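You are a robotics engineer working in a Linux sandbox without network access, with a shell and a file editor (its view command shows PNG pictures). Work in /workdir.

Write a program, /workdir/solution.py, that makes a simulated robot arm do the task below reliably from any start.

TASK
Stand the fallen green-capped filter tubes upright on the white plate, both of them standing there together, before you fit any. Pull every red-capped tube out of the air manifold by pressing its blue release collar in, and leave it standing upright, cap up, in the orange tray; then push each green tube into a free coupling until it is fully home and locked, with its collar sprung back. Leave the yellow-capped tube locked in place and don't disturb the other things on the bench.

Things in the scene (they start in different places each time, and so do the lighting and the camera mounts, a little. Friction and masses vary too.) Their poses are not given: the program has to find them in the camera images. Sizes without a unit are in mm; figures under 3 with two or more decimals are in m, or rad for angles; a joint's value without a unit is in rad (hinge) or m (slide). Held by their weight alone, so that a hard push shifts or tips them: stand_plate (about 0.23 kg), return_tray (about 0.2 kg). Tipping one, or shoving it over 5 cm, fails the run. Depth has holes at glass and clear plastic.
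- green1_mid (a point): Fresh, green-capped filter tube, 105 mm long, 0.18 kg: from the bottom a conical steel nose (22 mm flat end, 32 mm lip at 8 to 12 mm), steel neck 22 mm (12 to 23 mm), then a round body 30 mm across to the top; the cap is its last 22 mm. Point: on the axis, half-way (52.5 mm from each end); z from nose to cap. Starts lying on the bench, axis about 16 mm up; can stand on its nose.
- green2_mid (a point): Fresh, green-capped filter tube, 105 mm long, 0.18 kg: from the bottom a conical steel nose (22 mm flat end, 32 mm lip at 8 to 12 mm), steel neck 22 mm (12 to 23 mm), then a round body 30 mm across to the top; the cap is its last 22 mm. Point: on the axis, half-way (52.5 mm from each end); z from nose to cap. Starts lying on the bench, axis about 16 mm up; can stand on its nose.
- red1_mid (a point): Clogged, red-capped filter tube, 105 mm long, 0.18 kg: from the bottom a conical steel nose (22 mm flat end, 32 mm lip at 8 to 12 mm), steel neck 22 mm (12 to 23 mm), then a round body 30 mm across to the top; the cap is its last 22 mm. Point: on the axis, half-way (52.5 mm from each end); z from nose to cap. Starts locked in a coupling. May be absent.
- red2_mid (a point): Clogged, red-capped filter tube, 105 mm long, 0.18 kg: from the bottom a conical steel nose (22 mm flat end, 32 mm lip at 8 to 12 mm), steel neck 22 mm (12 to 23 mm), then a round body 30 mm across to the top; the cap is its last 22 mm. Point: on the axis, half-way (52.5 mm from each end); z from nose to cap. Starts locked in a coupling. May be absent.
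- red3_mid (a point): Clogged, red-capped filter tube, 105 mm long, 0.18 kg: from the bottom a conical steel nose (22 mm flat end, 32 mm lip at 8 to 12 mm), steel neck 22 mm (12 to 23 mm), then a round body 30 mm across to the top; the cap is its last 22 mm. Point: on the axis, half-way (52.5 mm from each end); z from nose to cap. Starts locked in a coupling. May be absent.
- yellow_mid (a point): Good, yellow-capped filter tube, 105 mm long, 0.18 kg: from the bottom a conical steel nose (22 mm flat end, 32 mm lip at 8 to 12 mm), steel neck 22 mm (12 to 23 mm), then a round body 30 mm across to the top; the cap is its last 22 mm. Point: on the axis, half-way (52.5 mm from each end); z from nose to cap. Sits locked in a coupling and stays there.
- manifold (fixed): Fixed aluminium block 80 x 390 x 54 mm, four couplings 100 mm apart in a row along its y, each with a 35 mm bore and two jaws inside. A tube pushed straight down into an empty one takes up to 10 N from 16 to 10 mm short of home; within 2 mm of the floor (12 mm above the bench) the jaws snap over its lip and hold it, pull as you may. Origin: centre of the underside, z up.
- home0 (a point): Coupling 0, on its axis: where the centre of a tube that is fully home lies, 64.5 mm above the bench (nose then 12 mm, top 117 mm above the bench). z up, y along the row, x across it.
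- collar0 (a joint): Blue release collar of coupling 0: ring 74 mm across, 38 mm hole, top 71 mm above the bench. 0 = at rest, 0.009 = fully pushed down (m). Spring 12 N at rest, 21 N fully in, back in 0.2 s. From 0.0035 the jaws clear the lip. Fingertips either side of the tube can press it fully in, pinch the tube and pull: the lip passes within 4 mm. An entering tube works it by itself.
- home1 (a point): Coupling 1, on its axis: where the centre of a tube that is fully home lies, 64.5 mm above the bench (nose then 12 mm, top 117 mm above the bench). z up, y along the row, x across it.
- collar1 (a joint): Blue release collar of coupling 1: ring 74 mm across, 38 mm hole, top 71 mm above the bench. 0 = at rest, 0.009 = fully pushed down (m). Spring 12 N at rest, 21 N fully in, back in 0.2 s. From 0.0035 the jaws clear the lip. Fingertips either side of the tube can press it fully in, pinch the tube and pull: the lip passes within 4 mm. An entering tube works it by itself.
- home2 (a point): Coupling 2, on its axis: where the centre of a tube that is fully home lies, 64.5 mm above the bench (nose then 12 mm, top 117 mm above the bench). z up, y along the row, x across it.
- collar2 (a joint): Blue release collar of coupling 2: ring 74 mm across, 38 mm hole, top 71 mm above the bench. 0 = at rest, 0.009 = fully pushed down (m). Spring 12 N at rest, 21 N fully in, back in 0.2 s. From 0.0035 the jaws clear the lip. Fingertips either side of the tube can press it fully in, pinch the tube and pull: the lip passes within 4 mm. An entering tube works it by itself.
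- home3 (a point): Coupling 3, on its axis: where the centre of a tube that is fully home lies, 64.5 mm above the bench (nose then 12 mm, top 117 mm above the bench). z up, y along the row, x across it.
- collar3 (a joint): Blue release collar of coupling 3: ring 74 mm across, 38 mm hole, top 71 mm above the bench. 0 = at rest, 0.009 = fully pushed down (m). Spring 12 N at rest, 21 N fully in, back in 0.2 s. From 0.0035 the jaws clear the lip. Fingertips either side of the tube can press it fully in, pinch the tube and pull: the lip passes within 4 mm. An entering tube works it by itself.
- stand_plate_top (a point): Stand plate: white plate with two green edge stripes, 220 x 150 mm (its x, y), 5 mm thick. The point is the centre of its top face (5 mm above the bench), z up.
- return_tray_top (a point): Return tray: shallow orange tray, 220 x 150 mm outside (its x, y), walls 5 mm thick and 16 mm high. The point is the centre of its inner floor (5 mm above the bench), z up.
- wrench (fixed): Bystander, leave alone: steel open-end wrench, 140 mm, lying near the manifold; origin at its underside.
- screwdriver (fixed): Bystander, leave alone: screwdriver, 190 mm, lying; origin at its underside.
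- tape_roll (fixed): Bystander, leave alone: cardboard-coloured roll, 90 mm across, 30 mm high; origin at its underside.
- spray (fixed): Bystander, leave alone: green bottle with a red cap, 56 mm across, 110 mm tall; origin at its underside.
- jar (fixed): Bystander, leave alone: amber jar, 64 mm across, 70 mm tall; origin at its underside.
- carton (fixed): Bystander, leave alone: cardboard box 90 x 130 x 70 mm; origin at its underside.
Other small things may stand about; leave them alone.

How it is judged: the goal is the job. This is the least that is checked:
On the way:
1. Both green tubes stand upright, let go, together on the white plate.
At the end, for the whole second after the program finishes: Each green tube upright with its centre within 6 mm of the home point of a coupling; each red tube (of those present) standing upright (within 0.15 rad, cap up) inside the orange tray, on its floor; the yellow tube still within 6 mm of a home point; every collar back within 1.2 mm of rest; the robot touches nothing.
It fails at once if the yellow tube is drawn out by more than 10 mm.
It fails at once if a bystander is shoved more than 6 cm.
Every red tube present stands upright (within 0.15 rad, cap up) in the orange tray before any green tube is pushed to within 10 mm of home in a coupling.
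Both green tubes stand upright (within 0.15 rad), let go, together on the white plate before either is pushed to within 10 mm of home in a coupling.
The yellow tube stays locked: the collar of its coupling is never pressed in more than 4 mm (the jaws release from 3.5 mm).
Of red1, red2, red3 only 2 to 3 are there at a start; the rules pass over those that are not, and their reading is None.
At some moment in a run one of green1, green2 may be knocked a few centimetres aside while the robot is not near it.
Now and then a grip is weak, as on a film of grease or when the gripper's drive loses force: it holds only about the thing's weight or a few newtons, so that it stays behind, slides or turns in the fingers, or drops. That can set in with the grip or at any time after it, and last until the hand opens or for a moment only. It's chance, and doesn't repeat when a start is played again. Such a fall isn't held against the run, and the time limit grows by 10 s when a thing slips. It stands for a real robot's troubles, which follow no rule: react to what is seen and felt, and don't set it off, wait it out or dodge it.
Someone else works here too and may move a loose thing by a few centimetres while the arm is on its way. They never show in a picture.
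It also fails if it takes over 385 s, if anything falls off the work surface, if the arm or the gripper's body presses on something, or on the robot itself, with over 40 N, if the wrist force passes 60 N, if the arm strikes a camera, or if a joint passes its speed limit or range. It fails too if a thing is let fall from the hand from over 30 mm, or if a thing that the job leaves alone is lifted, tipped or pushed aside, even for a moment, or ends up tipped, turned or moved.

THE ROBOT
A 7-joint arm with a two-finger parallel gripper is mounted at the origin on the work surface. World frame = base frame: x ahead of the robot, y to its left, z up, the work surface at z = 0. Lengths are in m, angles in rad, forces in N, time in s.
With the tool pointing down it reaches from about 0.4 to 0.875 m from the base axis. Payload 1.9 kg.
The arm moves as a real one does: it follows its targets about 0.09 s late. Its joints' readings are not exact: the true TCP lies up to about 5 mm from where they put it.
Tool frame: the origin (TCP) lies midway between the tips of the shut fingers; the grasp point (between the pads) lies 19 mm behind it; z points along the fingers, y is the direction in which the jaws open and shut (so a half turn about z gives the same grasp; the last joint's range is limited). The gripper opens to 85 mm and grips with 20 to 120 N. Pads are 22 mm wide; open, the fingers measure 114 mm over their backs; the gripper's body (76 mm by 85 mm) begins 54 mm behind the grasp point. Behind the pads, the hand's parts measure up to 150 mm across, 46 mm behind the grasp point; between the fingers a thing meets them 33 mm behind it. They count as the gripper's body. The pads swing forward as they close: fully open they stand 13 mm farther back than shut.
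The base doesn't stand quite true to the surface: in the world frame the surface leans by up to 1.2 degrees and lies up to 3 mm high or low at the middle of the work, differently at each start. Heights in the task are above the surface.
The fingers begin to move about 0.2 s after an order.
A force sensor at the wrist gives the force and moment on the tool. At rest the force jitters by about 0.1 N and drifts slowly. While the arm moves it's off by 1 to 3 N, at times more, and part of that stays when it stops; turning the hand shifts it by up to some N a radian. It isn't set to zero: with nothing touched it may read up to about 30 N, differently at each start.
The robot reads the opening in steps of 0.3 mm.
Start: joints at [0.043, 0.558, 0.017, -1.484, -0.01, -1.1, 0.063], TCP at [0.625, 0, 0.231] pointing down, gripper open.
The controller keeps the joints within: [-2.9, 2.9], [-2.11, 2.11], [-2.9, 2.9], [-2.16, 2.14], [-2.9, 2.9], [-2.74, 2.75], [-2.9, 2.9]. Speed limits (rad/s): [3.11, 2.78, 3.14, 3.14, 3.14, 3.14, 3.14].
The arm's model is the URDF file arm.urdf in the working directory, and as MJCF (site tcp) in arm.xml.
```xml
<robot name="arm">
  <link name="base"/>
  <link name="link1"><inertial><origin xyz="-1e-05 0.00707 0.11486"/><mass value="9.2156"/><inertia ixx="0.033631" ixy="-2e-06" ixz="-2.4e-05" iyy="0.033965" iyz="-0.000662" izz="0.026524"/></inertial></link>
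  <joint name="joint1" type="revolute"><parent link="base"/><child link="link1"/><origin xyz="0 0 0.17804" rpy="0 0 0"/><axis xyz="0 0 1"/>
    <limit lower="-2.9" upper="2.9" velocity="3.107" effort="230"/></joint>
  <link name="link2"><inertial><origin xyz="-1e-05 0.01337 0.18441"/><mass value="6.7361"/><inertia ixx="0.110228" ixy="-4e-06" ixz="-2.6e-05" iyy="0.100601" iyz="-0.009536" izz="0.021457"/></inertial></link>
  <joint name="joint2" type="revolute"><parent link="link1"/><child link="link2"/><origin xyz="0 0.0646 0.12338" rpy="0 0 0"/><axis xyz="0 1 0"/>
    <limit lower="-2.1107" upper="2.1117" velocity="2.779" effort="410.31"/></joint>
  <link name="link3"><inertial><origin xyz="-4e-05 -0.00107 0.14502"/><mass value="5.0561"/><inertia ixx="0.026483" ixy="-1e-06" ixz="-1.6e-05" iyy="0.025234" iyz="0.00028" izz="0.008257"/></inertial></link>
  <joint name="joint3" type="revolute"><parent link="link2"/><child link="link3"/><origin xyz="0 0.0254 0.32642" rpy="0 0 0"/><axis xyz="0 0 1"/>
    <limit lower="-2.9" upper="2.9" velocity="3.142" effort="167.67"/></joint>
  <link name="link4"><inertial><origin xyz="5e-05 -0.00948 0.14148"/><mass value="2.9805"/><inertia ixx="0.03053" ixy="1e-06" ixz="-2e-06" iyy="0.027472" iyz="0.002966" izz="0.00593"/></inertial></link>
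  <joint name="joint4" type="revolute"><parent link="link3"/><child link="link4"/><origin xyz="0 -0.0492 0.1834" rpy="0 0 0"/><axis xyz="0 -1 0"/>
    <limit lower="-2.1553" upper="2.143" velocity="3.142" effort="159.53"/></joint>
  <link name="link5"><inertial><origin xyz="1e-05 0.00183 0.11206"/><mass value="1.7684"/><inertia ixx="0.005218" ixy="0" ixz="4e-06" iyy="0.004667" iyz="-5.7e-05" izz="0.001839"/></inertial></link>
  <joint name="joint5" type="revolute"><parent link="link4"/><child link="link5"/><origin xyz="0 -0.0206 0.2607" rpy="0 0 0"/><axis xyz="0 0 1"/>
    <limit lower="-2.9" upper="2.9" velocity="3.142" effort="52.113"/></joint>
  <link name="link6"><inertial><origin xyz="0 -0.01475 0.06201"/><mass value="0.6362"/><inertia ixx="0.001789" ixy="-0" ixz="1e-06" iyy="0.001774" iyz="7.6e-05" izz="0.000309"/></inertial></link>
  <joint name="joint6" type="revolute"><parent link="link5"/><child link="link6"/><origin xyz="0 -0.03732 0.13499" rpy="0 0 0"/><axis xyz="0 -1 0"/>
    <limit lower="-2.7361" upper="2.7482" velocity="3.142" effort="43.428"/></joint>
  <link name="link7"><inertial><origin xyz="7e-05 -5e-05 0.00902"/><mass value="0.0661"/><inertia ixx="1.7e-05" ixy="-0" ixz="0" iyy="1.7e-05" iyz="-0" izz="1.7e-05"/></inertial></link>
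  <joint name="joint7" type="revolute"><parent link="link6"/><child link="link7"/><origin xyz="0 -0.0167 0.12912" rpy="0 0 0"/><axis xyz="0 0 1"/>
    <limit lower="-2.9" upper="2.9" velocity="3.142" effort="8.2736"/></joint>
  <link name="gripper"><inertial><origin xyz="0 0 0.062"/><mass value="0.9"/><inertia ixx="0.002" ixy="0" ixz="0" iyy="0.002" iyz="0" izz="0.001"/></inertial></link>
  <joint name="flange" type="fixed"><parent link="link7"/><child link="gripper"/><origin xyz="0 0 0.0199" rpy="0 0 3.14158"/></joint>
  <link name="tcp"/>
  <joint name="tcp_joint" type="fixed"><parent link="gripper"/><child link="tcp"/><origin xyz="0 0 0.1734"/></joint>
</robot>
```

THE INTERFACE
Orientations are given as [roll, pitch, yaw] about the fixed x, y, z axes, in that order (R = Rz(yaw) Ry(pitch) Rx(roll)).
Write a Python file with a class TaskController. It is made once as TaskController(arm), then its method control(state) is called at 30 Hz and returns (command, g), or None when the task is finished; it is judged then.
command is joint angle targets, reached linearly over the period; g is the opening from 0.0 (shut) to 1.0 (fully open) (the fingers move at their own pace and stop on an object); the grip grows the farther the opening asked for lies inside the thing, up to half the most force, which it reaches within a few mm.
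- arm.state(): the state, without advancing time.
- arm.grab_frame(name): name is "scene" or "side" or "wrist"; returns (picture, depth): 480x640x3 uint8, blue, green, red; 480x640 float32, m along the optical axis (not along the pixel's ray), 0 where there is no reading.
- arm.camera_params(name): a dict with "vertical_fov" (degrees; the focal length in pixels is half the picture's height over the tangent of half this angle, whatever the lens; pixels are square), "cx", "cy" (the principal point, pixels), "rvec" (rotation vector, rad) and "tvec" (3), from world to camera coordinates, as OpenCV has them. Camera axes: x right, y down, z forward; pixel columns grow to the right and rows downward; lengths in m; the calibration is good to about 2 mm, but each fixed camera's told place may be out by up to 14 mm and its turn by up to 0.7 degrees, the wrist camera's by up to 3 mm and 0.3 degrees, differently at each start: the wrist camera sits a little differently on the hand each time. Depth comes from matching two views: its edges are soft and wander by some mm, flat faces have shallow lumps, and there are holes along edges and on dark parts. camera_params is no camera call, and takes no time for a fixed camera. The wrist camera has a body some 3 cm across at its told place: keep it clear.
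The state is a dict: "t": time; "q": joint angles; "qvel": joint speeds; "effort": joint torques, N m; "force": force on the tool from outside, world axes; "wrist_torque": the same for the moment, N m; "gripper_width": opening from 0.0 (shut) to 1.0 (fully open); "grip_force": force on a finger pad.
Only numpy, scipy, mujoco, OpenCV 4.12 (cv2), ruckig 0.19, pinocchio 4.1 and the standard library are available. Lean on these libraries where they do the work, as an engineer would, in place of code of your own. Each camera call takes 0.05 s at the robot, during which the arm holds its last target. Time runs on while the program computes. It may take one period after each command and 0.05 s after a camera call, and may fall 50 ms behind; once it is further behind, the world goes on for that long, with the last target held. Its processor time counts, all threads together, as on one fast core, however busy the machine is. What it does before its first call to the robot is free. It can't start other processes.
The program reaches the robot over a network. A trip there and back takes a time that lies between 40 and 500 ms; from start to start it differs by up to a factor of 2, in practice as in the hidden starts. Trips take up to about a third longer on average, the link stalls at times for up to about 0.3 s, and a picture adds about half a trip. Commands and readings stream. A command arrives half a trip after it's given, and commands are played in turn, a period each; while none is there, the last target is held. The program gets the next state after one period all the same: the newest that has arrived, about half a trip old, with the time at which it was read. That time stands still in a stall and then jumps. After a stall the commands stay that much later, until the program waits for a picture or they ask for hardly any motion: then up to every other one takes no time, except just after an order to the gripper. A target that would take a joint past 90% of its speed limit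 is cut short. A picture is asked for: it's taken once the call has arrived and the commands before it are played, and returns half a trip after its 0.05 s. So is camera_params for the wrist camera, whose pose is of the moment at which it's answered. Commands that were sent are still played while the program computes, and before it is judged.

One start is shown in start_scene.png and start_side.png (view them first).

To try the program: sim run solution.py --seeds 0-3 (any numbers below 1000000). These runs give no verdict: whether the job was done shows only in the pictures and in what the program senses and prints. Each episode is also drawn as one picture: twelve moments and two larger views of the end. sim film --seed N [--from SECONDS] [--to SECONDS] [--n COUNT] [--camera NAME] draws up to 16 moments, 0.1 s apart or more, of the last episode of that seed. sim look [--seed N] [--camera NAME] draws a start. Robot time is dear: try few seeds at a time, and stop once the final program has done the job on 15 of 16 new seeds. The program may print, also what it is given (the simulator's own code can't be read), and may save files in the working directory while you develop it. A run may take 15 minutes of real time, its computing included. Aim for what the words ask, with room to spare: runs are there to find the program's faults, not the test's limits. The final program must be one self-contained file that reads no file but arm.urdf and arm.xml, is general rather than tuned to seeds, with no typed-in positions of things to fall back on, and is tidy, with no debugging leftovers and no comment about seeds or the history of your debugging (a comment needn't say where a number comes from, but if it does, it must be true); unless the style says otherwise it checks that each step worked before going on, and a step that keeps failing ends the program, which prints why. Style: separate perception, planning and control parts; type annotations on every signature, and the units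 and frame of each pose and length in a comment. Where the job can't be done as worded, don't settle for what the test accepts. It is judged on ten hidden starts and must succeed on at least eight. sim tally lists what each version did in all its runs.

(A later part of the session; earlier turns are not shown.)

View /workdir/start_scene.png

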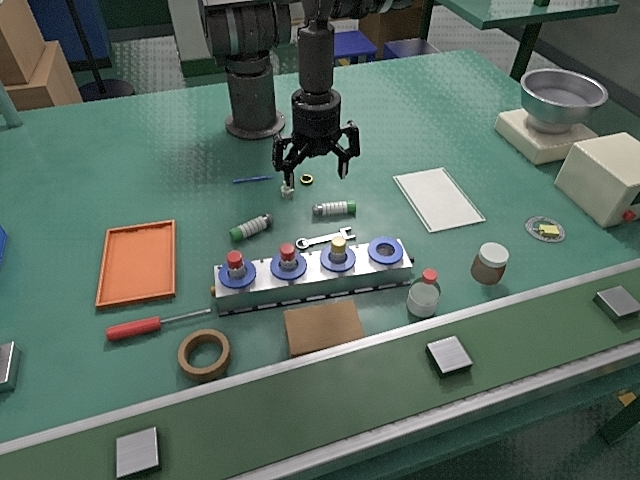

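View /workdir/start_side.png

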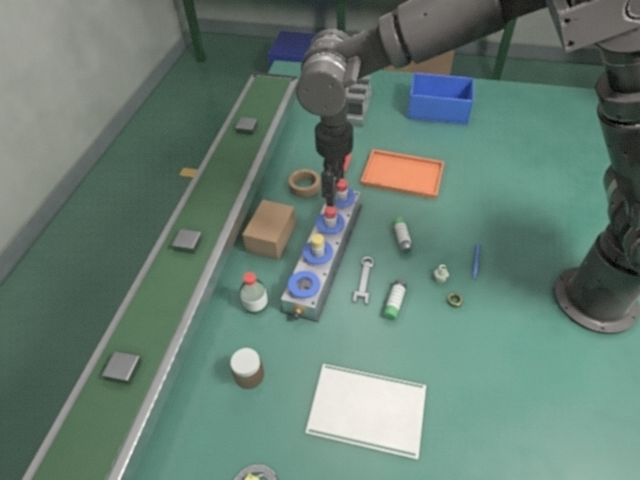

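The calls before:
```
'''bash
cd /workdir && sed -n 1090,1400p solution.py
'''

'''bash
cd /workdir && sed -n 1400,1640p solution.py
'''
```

```text
                    sideways = across(force, direction)
                    sideways *= max(0.0, 1 - GIVE_THRESHOLD / (np.linalg.norm(sideways) + 1e-9))
                    give[WRIST] += GIVE_RATE / self.delay * PERIOD * (sideways @ jacobian[:3, WRIST])
                    give = give.clip(-0.02, 0.02)
                joints = self.kinematics.solve(shifted(start, travel * direction), joints)
                if joints is None:
                    raise StepFailed("a feeling move is out of reach")
                share = min((self.state["t"] - began) / 0.3, np.interp(reached, SLACK_FADE, (1, 0)))
                yield from self.send(joints + give + share * slack)
        return None

    def move_fingers(self, opening: float) -> Steps[None]:
        """Ask for an opening (m) and wait until the fingers are there or have a firm hold."""
        closing, self.opening = opening < self.opening, opening
        yield from self.wait(0.4)
        yield from self.wait(1.6, lambda: abs(self.width - opening) < 0.001
                             or (closing and self.state["grip_force"] > 15))
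        yield from self.wait(0.15)

    def fixed_view(self, name: str, bench: Bench) -> View:
        """A picture from a fixed camera."""
        lens = self.arm.camera_params(name)
        return View(*self.arm.grab_frame(name), lens, self.camera_pose(lens), bench)

    def wrist_view(self, bench: Bench) -> Steps[View]:
        """A picture from the wrist camera, taken at rest."""
        yield from self.wait(0.2)
        asked = self.state["t"]
        picture, depth = self.arm.grab_frame("wrist")
        self.state = self.arm.state()
        self.round_trips.append((self.state["t"] - asked - 0.05) / 1.5)
        tool = self.sensed_pose
        return View(picture, depth, self.lens, tool @ self.mount, bench, tool)


STAND_NAMES = {"red": "tray", "green": "plate"}  # where each kind of tube is stood
STAND_COLOURS = {"red": "orange", "green": "white"}
PRESS_OPENING = 0.0345  # m: fingertips on the collar, just clear of the tube
PRESS_DEPTH = 0.0082  # m; the pads swing the rest of the way as they pinch
LIGHT_OPENING = 0.0292  # m: a grip that lets the tube slide before the wrist is overloaded
SPARE_TRIES = 5  # for each stage of the job


class Job:
    """The steps of the job, and what is known about the bench."""

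    def __init__(self, robot: Robot) -> None:
        self.robot, self.kinematics = robot, robot.kinematics
        self.bench = Bench(np.array([0.0, 0.0, 1.0]), 0.0)
        self.map = HeightMap()
        self.rows: list[Array] = []  # m, world: the middle of the manifold, by each camera that saw it
        self.couplings: list[Coupling] = []
        self.stands: dict[str, Stand] = {}  # by the colour of their tubes
        self.held: Tube | None = None  # tool frame
        self.strays: list[Tube] = []  # world frame: stray tubes that have been seen
        self.leads: list[Array] = []  # m, world: where a tube was last seen or held

    def run(self) -> Steps[None]:
        """The whole job."""
        try:
            yield from self.survey_bench()
            yield from self.fill_stand("green", 2)
            yield from self.survey_manifold()
            reds = sum(coupling.holds == "red" for coupling in self.couplings)
            yield from self.fill_stand("red", reds)
            yield from self.fit_greens()
            yield from self.fill_stand("red", reds)
            self.report("done: red tubes in the tray, green tubes locked")
        except (JobFailed, StepFailed) as reason:
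            self.report(f"giving up: {reason}")

    def report(self, message: str) -> None:
        """Print a line of progress."""
        print(f"{self.robot.state['t']:5.1f} s  {message}")

    # ---- Looking and moving

    def planner(self, without: Tube | None = None) -> Planner:
        """A planner for the bench as last seen, less one tube (world frame) if given."""
        heights = self.map if without is None else self.map.without(without, self.bench)
        return Planner(self.kinematics, heights, self.bench, self.robot.mount[:3, 3])

    def look(self) -> Steps[View]:
        """Take a wrist picture; update the bench, the map and the pose of a held tube."""
        view = yield from self.robot.wrist_view(self.bench)
        self.bench = view.bench
        if self.held is not None:
            if not self.robot.holding or len(points_between_fingers(view)) < 30:
                colour, self.held = self.held.colour, None
                self.leads.append(self.robot.last_held_at)
                self.map.update(view)
                raise StepFailed(f"the {colour} tube slipped out of the hand")
            seen = find_held_tube(view, self.held)
            if seen is None:
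                raise StepFailed("the held tube cannot be made out")
            self.held = seen
        self.map.update(view, self.held)
        return view

    def travel(self, pose: Array, via: Array | None = None) -> Steps[None]:
        """Go to a world pose by a free route, past the world pose via if given."""
        planner, start = self.planner(), self.robot.pose
        if self.held is not None and (headroom := planner.headroom(self.held.carried_by(start))) < 0.008:
            yield from self.robot.move_straight(shifted(start, (0.015 - headroom) * self.bench.up), CAREFUL / 2)
        path = planner.route(self.robot.joints, pose, self.held, via)
        yield from self.robot.follow(path, FAST if self.held is None else CARRYING)

    def look_at(self, point: Array) -> Steps[View]:
        """Look down on a world point (m) and what is round it."""
        if self.held is None:
            self.robot.opening = FULL_OPENING
        yield from self.travel(self.planner().look_pose(point))
        return (yield from self.look())

    def search(self, find: Callable[[View], Result | None], what: str,
               first: Iterable[Array]) -> Steps[tuple[View, Result]]:
        """Look at some world points (m), then all over the bench in reach, until find gives a result."""
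        sweep = [radius * heading(bearing) for radius, bearing in (
            (0.5, 0.0), (0.36, 0.0), (0.36, 1.2), (0.58, 1.2), (0.55, 0.7), (0.76, 0.5), (0.76, 0.0),
            (0.76, -0.5), (0.55, -0.7), (0.58, -1.2), (0.36, -1.2))]  # m, rad
        for point in itertools.chain(first, sweep):
            try:
                view = yield from self.look_at(point)
            except NoRoute:
                continue
            if found := find(view):
                return view, found
        raise JobFailed(f"cannot find {what}")

    def stray_leads(self, colour: str) -> Iterator[Array]:
        """World points (m) where a stray tube may be: by the fixed cameras, then as last known."""
        leads, self.leads, tried = self.leads[::-1], [], []
        views = (self.robot.fixed_view(name, self.bench) for name in ("side", "scene"))
        middle = np.mean([stand.centre for stand in self.stands.values()], axis=0)
        spotted = (spot for view in views
                   for spot in sorted(spot_fallen_caps(view, colour), key=lambda p: np.linalg.norm(p - middle)))
        for point in itertools.chain(spotted, leads):
            if all(np.linalg.norm((point - other)[:2]) > 0.05 for other in tried):
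                tried.append(point)
                yield point

    def survey_bench(self) -> Steps[None]:
        """Map the bench, and find the manifold, the plate and the tray roughly."""
        views = [self.robot.fixed_view(name, self.bench) for name in ("scene", "side")]
        for view in views:
            self.map.update(view)
            for colour, stand_colour in STAND_COLOURS.items():
                if (stand := find_stand(view, stand_colour)) is not None:
                    self.stands[colour] = stand
        self.bench = views[-1].bench
        views.append((yield from self.look()))
        self.rows = [np.mean(row, axis=0) for view in views[::-1] if (row := find_collars_roughly(view))]

    def survey_manifold(self) -> Steps[None]:
        """Find the couplings and what they hold, and calibrate the wrist camera; only once."""
        if self.couplings:
            return
        view, self.couplings = yield from self.search(find_couplings, "the manifold", self.rows)
        self.report(f"the couplings hold {[coupling.holds for coupling in self.couplings]}")
        seen = [coupling.collar for coupling in self.couplings]
        yield from self.calibrate(next(c for c in self.couplings if c.holds == "red"))
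        for coupling, collar in zip(self.couplings, seen):
            coupling.collar = transform(view.correction(self.robot.mount), collar)

    def calibrate(self, coupling: Coupling) -> Steps[None]:
        """Correct the wrist camera's mount by turning the hand over a collar and touching it."""
        yield from self.travel(self.over(coupling))
        middle, views, collars = self.robot.joints, [], []
        for turn in (-1.5, 1.5, 0.0):  # rad
            turned = (middle + turn * np.eye(7)[6]).clip(self.kinematics.lower, self.kinematics.upper)
            yield from self.robot.follow(np.array([self.robot.joints, turned]), FAST)
            view = yield from self.look()
            if (collar := measure_collar(view, coupling.collar)) is not None:
                views.append(view)
                collars.append(collar)
        if len(views) < 2:
            raise JobFailed("the collar was not seen well enough to calibrate the wrist camera")
        self.robot.mount = calibrate_mount(self.robot.mount, views, collars)
        coupling.collar = transform(views[-1].correction(self.robot.mount), collars[-1])
        at_collar, touch, _ = yield from self.touch_collar(coupling)
        self.robot.mount[2, 3] += touch - pad_setback(PRESS_OPENING)
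        self.robot.opening = CLEAR_OPENING
        yield from self.robot.move_straight(shifted(at_collar, 0.004 * self.bench.up), CAREFUL)
        yield from self.robot.wait(0.2)
        yield from self.robot.move_straight(self.over(coupling), CARRYING)

    def over(self, coupling: Coupling) -> Array:
        """The tool's world pose from which to look at a coupling and the tube in it."""
        return self.planner().pointing_down(coupling.collar, HOME_TOP_HEIGHT + 0.04)

    def beside(self, coupling: Coupling, pose: Array) -> Array:
        """A world pose over a coupling moved towards the base, so as to carry clear of the row."""
        row = unit(self.couplings[-1].collar - self.couplings[0].collar)
        return shifted(pose, -0.19 * unit(across(across(coupling.collar, self.bench.up), row)))

    def look_at_coupling(self, coupling: Coupling, colour: str) -> Steps[Tube | None]:
        """Measure a collar from above; the tube of this colour (world frame) that is in it."""
        self.robot.opening = FULL_OPENING
        yield from self.travel(self.over(coupling))
        view = yield from self.look()
        collar = measure_collar(view, coupling.collar)
        if collar is not None:
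            coupling.collar = collar
        return tube_in_coupling(view, colour, coupling.collar)

    def look_at_stand(self, colour: str) -> Steps[list[Tube]]:
        """Find the tray or plate afresh; the tubes of this colour (world frame) standing on it."""
        known = self.stands.get(colour)
        first = [] if known is None else [known.centre + shift * known.along for shift in (0.01, 0.05, -0.04)]
        view, self.stands[colour] = yield from self.search(
            lambda view: find_stand(view, STAND_COLOURS[colour]), f"the {STAND_NAMES[colour]}", first)
        tubes = find_tubes(view, colour)
        self.note_strays(tubes)
        return [tube for tube in tubes if self.is_on_stand(tube)]

    def note_strays(self, tubes: list[Tube]) -> bool:
        """Remember the strays among some tubes (world frame); whether there were any."""
        fresh = [tube for tube in tubes if self.is_stray(tube)]
        self.strays = fresh + [old for old in self.strays
                               if all(np.linalg.norm(old.centre - new.centre) > 0.06 for new in fresh)]
        return bool(fresh)

    def is_on_stand(self, tube: Tube) -> bool:
        """Whether a tube (world frame) stands squarely on its tray or plate."""
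        return (tube.upright and self.stands[tube.colour].margin(tube.nose) > 0.017
                and abs(self.bench.height(tube.nose) - STAND_HEIGHT) < 0.003)

    def coupling_of(self, tube: Tube) -> Coupling | None:
        """The coupling that a tube (world frame) stands in."""
        return next((c for c in self.couplings if stands_in(tube, c.collar)), None)

    def is_stray(self, tube: Tube) -> bool:
        """Whether a tube (world frame) is neither on its stand nor known to be in a coupling."""
        if not tube.upright:
            return True
        if (coupling := self.coupling_of(tube)) is not None:
            return coupling.holds is None
        on_a_stand = any(stand.margin(tube.nose) > 0 for stand in self.stands.values())
        on_the_bench = self.bench.height(tube.nose) < 0.0025  # the bottle's red cap is higher
        return not self.is_on_stand(tube) and (on_a_stand or on_the_bench)

    # ---- Stages

    def fill_stand(self, colour: str, count: int) -> Steps[list[Tube]]:
        """Get count tubes of a colour standing on their stand; returns them, world frame."""
        for tries_left in range(count + SPARE_TRIES, -1, -1):
            standing = yield from self.look_at_stand(colour)
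            self.report(f"{len(standing)} of {count} {colour} tubes stand on the {STAND_NAMES[colour]}")
            if len(standing) >= count:
                return standing
            if tries_left:
                yield from self.attempt(self.bring_to_stand(colour, count - len(standing)))
        raise JobFailed(f"the {colour} tubes keep failing to stand")

    def fit_greens(self) -> Steps[None]:
        """Take the green tubes from the plate and lock them in free couplings."""
        for _ in range(2 + SPARE_TRIES):
            left = 2 - sum(coupling.holds == "green" for coupling in self.couplings)
            standing = yield from self.fill_stand("green", left)
            coupling = min((c for c in self.couplings if c.holds is None),
                           key=lambda c: np.linalg.norm(c.collar - standing[0].centre))
            yield from self.attempt(self.insert(standing[0], coupling))
            yield from self.attempt(self.seat(coupling))
            if left == 1 and coupling.holds == "green":
                return
        raise JobFailed("the green tubes keep failing to lock")

    def attempt(self, step: Steps[None]) -> Steps[None]:
        """Try a step; if it fails, say why and get the hand empty and clear."""
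        try:
            yield from step
        except StepFailed as reason:
            self.strays = []
            self.report(f"trouble: {reason}")
            if self.held is not None and self.robot.holding:
                yield from self.set_aside()
            elif self.held is not None:
                self.held = None
                self.leads.append(self.robot.last_held_at)
            self.robot.opening = max(self.robot.opening, CLEAR_OPENING)
            yield from self.survey_manifold()  # a calibrated camera allows tighter grasps

    def bring_to_stand(self, colour: str, wanted: int) -> Steps[None]:
        """Fetch one of the tubes still wanted on a stand, strays first, and stand it there."""
        clogged = [c for c in self.couplings if c.holds == colour == "red"]
        if len(clogged) >= wanted:
            coupling = clogged[0]
        else:
            if not any(tube.colour == colour for tube in self.strays):
                yield from self.search(lambda view: self.note_strays(find_tubes(view, colour)),
                                       f"a {colour} tube", self.stray_leads(colour))
            # A tube whose cap points away from the base is the easiest to stand up.
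            tube = max((tube for tube in self.strays if tube.colour == colour), key=lambda t: t.axis @ t.centre)
            self.strays = [other for other in self.strays if other is not tube]
            coupling = self.coupling_of(tube)
            if coupling is None:
                yield from self.pick_up(tube)
                yield from self.put_down()
                return
        yield from self.pull_out(coupling, colour)
        yield from self.put_down(self.beside(coupling, self.robot.pose))

    # ---- Steps

    def pull_out(self, coupling: Coupling, colour: str) -> Steps[None]:
        """Draw a tube out of a coupling, with the collar pressed in if the tube is locked."""
        robot = self.robot
        tube = yield from self.look_at_coupling(coupling, colour)
        if tube is None:
            coupling.holds = None
            self.leads.append(coupling.collar)
```

```text
            self.leads.append(coupling.collar)
            raise StepFailed(f"the {colour} tube is no longer in its coupling")
        up = self.bench.up
        proud = self.bench.height(tube.top) - HOME_TOP_HEIGHT  # m
        locked = proud < 0.005
        try:
            if locked:
                start, zero = yield from self.press_collar(coupling)
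            else:
                start = self.planner().pointing_down(coupling.collar, HOME_TOP_HEIGHT + proud - TOP_GRIP_DEPTH)
                robot.opening = CLEAR_OPENING
                yield from robot.move_straight(start, CAREFUL)
                zero = yield from robot.feel()
            yield from robot.move_fingers(LIGHT_OPENING)
            clear = 0.055 - proud  # m, until the lip is through the collar
            legs = [(COLLAR_TRAVEL, 0.002), (clear, 0.004)]
            if (yield from robot.push(start, up, legs, 14.0, zero, reversing=locked)) is not None:
                raise StepFailed(f"the {colour} tube does not come free")
            robot.opening = GRIP_OPENING
            yield from robot.move_straight(shifted(start, (clear + 0.03) * up), CAREFUL)
            if not robot.holding:
                raise StepFailed(f"the {colour} tube stayed behind")
        except StepFailed:
            yield from self.let_go()
            raise
        coupling.holds = None
        self.map.mark(tube, COLLAR_RADIUS, COLLAR_HEIGHT)
        self.held = tube.seen_from(start)
        yield from self.look()

    def touch_collar(self, coupling: Coupling) -> Steps[tuple[Array, float, Array]]:
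        """Bring the fingertips down either side of a tube until they meet its collar.

        Returns the tool's world pose at the collar as seen, how much lower (m) the collar was
        felt, and the force reading (N, world) with nothing touched.
        """
        robot, up = self.robot, self.bench.up
        at_collar = make_pose(coupling.collar, -up, heading(0.0))
        robot.opening = 0.05
        yield from robot.move_straight(shifted(at_collar, 0.006 * up), 1.5 * CAREFUL)
        robot.opening = PRESS_OPENING
        zero = yield from robot.feel()
        touch = yield from robot.push(at_collar, -up, [(0.008, 0.003)], 6.0, zero)
        if touch is None:
            raise StepFailed("the collar was not felt")
        return at_collar, touch, zero

    def press_collar(self, coupling: Coupling) -> Steps[tuple[Array, Array]]:
        """Press a collar in; returns the tool's world pose then, and the free force reading (N)."""
        at_collar, touch, zero = yield from self.touch_collar(coupling)
        robot, down = self.robot, at_collar[:3, 2]
        aim = touch + PRESS_DEPTH + 0.0015  # m; the arm yields to the spring
        for _ in range(4):
            yield from robot.push(at_collar, down, [(aim, 0.003)], 24.0, zero)
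            depth = (robot.sensed_pose[:3, 3] - at_collar[:3, 3]) @ down - touch
            if depth > PRESS_DEPTH - 0.0003 or (zero - robot.state["force"]) @ down > 24.0:
                break
            aim += PRESS_DEPTH - depth
        if depth < 0.006:
            raise StepFailed("the collar does not go in")
        return shifted(at_collar, (touch + depth) * down), zero

    def pick_up(self, tube: Tube) -> Steps[None]:
        """Take hold of a standing or fallen tube (world frame) and lift it."""
        robot, grasp = self.robot, None
        for _ in range(4):
            planned, grasp = grasp, self.planner(without=tube).grasp(tube, bool(self.couplings))
            if grasp is None:
                self.leads.append(tube.centre)
                raise StepFailed(f"no room to grasp the {tube.colour} tube")
            if planned is not None and poses_agree(planned.pose, grasp.pose, 0.015, 0.2):
                break
            robot.opening = grasp.opening
            yield from self.travel(grasp.before)
            seen = find_tube_again((yield from self.look()), tube)
            if seen is None:
                self.leads.append(tube.centre)
                raise StepFailed(f"the {tube.colour} tube is no longer where it was")
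            tube = seen
        else:
            raise StepFailed(f"the {tube.colour} tube does not lie still")
        if robot.opening != grasp.opening:
            yield from robot.move_fingers(grasp.opening)
        yield from robot.move_straight(shifted(grasp.pose, -0.045 * grasp.pose[:3, 2]), CAREFUL)
        yield from robot.move_straight(grasp.pose, CAREFUL)
        yield from robot.wait(0.2)
        yield from robot.move_fingers(GRIP_OPENING)
        self.held, robot.last_held_at = tube.seen_from(grasp.pose), tube.centre
        self.map = self.map.without(tube, self.bench)
        yield from robot.move_straight(shifted(grasp.pose, HOVER * self.bench.up), CAREFUL)
        yield from self.look()

    def put_down(self, via: Array | None = None) -> Steps[None]:
        """Stand the held tube on its stand or, failing that, lay it where it is easy to take again.

        via: a world pose of the tool to swing by on the way.
        """
        colour = self.held.colour
        for _ in range(4):
            planner, stand = self.planner(), self.stands[colour]
            place = (planner.standing_place(self.held, stand, self.robot.joints)
                     or planner.lying_place(self.held))
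            if place is None:
                raise StepFailed(f"no place for the {colour} tube")
            goal, planned = place
            yield from self.travel(shifted(planned, HOVER * self.bench.up), via)
            via, floor = None, self.bench.height(goal.centre)
            view = yield from self.look()
            axis = self.bench.up if goal.upright else goal.axis
            goal = Tube(colour, self.bench.at_height(goal.centre, floor), axis)
            planner = self.planner()
            pose = planner.holding_pose(self.held, goal, planned[:3, 1])
            if goal.upright and stand_is_missing(view, STAND_COLOURS[colour], goal.nose):
                self.report(f"the {STAND_NAMES[colour]} has moved")
                yield from self.look_at_stand(colour)
            elif (poses_agree(pose, planned, 0.02, 0.15) and planner.room_at(goal.centre, STAND_HEIGHT) > 0.028
                  and planner.can_release(shifted(pose, 0.002 * self.bench.up))):
                break
        else:
            raise StepFailed(f"the {colour} tube keeps shifting in the hand")
        spare = self.bench.height(pose[:3, 3]) - 0.03  # m, should the tube have slid up
        yield from self.lower(pose, [(0.005, 0.0015), (max(0.005, spare), 0.003)], 4.0)
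        yield from self.let_go()
        self.map.mark(goal, LIP_RADIUS, self.bench.height(goal.top) + (0.0 if goal.upright else TUBE_RADIUS))
        if not goal.upright:
            self.strays.append(goal)

    def lower(self, pose: Array, legs: list[tuple[float, float]], limit: float) -> Steps[None]:
        """Lower the held tube, lightly gripped, to a world pose of the tool and feel on from there.

        legs (m) and limit (N) are as for Robot.push.
        """
        robot, up = self.robot, self.bench.up
        robot.opening = LIGHT_OPENING
        yield from robot.move_straight(shifted(pose, 0.03 * up), CAREFUL)
        zero = yield from robot.feel()
        yield from robot.push(pose, -up, [(-0.005, 0.006), *legs], limit, zero)

    def let_go(self) -> Steps[None]:
        """Open the fingers and back off along them."""
        yield from self.robot.move_fingers(CLEAR_OPENING)
        self.held = None
        pose = self.robot.pose
        yield from self.robot.move_straight(shifted(pose, -0.075 * pose[:3, 2]), 1.5 * CAREFUL)

    def set_aside(self) -> Steps[None]:
        """Feel the way down to whatever is under the held tube and leave it there."""
        robot = self.robot
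        robot.opening = LIGHT_OPENING
        zero, start = (yield from robot.feel()), robot.pose
        drop = self.bench.height(start[:3, 3]) - 0.012  # m
        yield from robot.push(start, -self.bench.up, [(drop, 0.0035)], 4.0, zero)
        self.leads.append(start[:3, 3])
        yield from self.let_go()

    def insert(self, tube: Tube, coupling: Coupling) -> Steps[None]:
        """Take a standing green tube (world frame) and push it into a free coupling."""
        yield from self.pick_up(tube)
        planned = None
        for _ in range(4):
            up = self.bench.up
            if self.held.axis[2] > -np.cos(0.25):
                yield from self.put_down()
                raise StepFailed("the green tube had turned in the hand")
            entering = Tube("green", coupling.collar + up * TUBE_LENGTH / 2, up)
            pose = self.planner().holding_pose(self.held, entering, heading(-np.pi / 2))
            if planned is not None and poses_agree(pose, planned, 0.012, 0.08):
                break
            hover = shifted(pose, HOVER * up)
            yield from self.travel(hover, self.beside(coupling, hover) if planned is None else None)
            collar = measure_collar((yield from self.look()), coupling.collar)
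            coupling.collar, planned = (coupling.collar if collar is None else collar), pose
        else:
            raise StepFailed("the green tube keeps shifting in the hand")
        home = COLLAR_HEIGHT + TUBE_LENGTH - HOME_TOP_HEIGHT  # m, from entering
        yield from self.lower(pose, [(home - 0.006, 0.005), (home + 0.008, 0.0015)], 18.0)
        yield from self.let_go()

    def seat(self, coupling: Coupling) -> Steps[None]:
        """Check that a green tube is home and the collar back; press on the cap if it is not."""
        robot = self.robot
        for presses_left in (2, 1, 0):
            tube = yield from self.look_at_coupling(coupling, "green")
            if tube is None:
                self.leads.append(coupling.collar)
                return
            proud = self.bench.height(tube.top) - HOME_TOP_HEIGHT
            sunk = COLLAR_HEIGHT - self.bench.height(coupling.collar)
            self.report(f"green tube {proud * 1000:.1f} mm short of home, collar {sunk * 1000:.1f} mm in")
            if proud < 0.0015 and sunk < 0.001:
                coupling.holds = "green"
                return
            if presses_left:
                up = self.bench.up
                on_cap = make_pose(tube.top, -up, heading(0.0))
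                yield from robot.move_straight(shifted(on_cap, 0.025 * up), CAREFUL)
                yield from robot.move_fingers(0.008)
                yield from robot.move_straight(shifted(on_cap, 0.004 * up), CAREFUL)
                zero = yield from robot.feel()
                yield from robot.push(on_cap, -up, [(proud - 0.002, 0.003), (proud + 0.006, 0.0012)], 20.0, zero)
                yield from robot.move_straight(shifted(on_cap, 0.02 * up), CAREFUL)
        raise StepFailed("the green tube does not go home")


class TaskController:
    """Runs the job, one command at each call."""

    def __init__(self, arm: Any) -> None:
        self.robot = Robot(arm, Kinematics())
        self.steps = Job(self.robot).run()

    def control(self, state: dict[str, Any]) -> Command | None:
        """The next joint targets (rad) and opening (0 to 1), or None when the job is over."""
        self.robot.state = state
        return next(self.steps, None)
```

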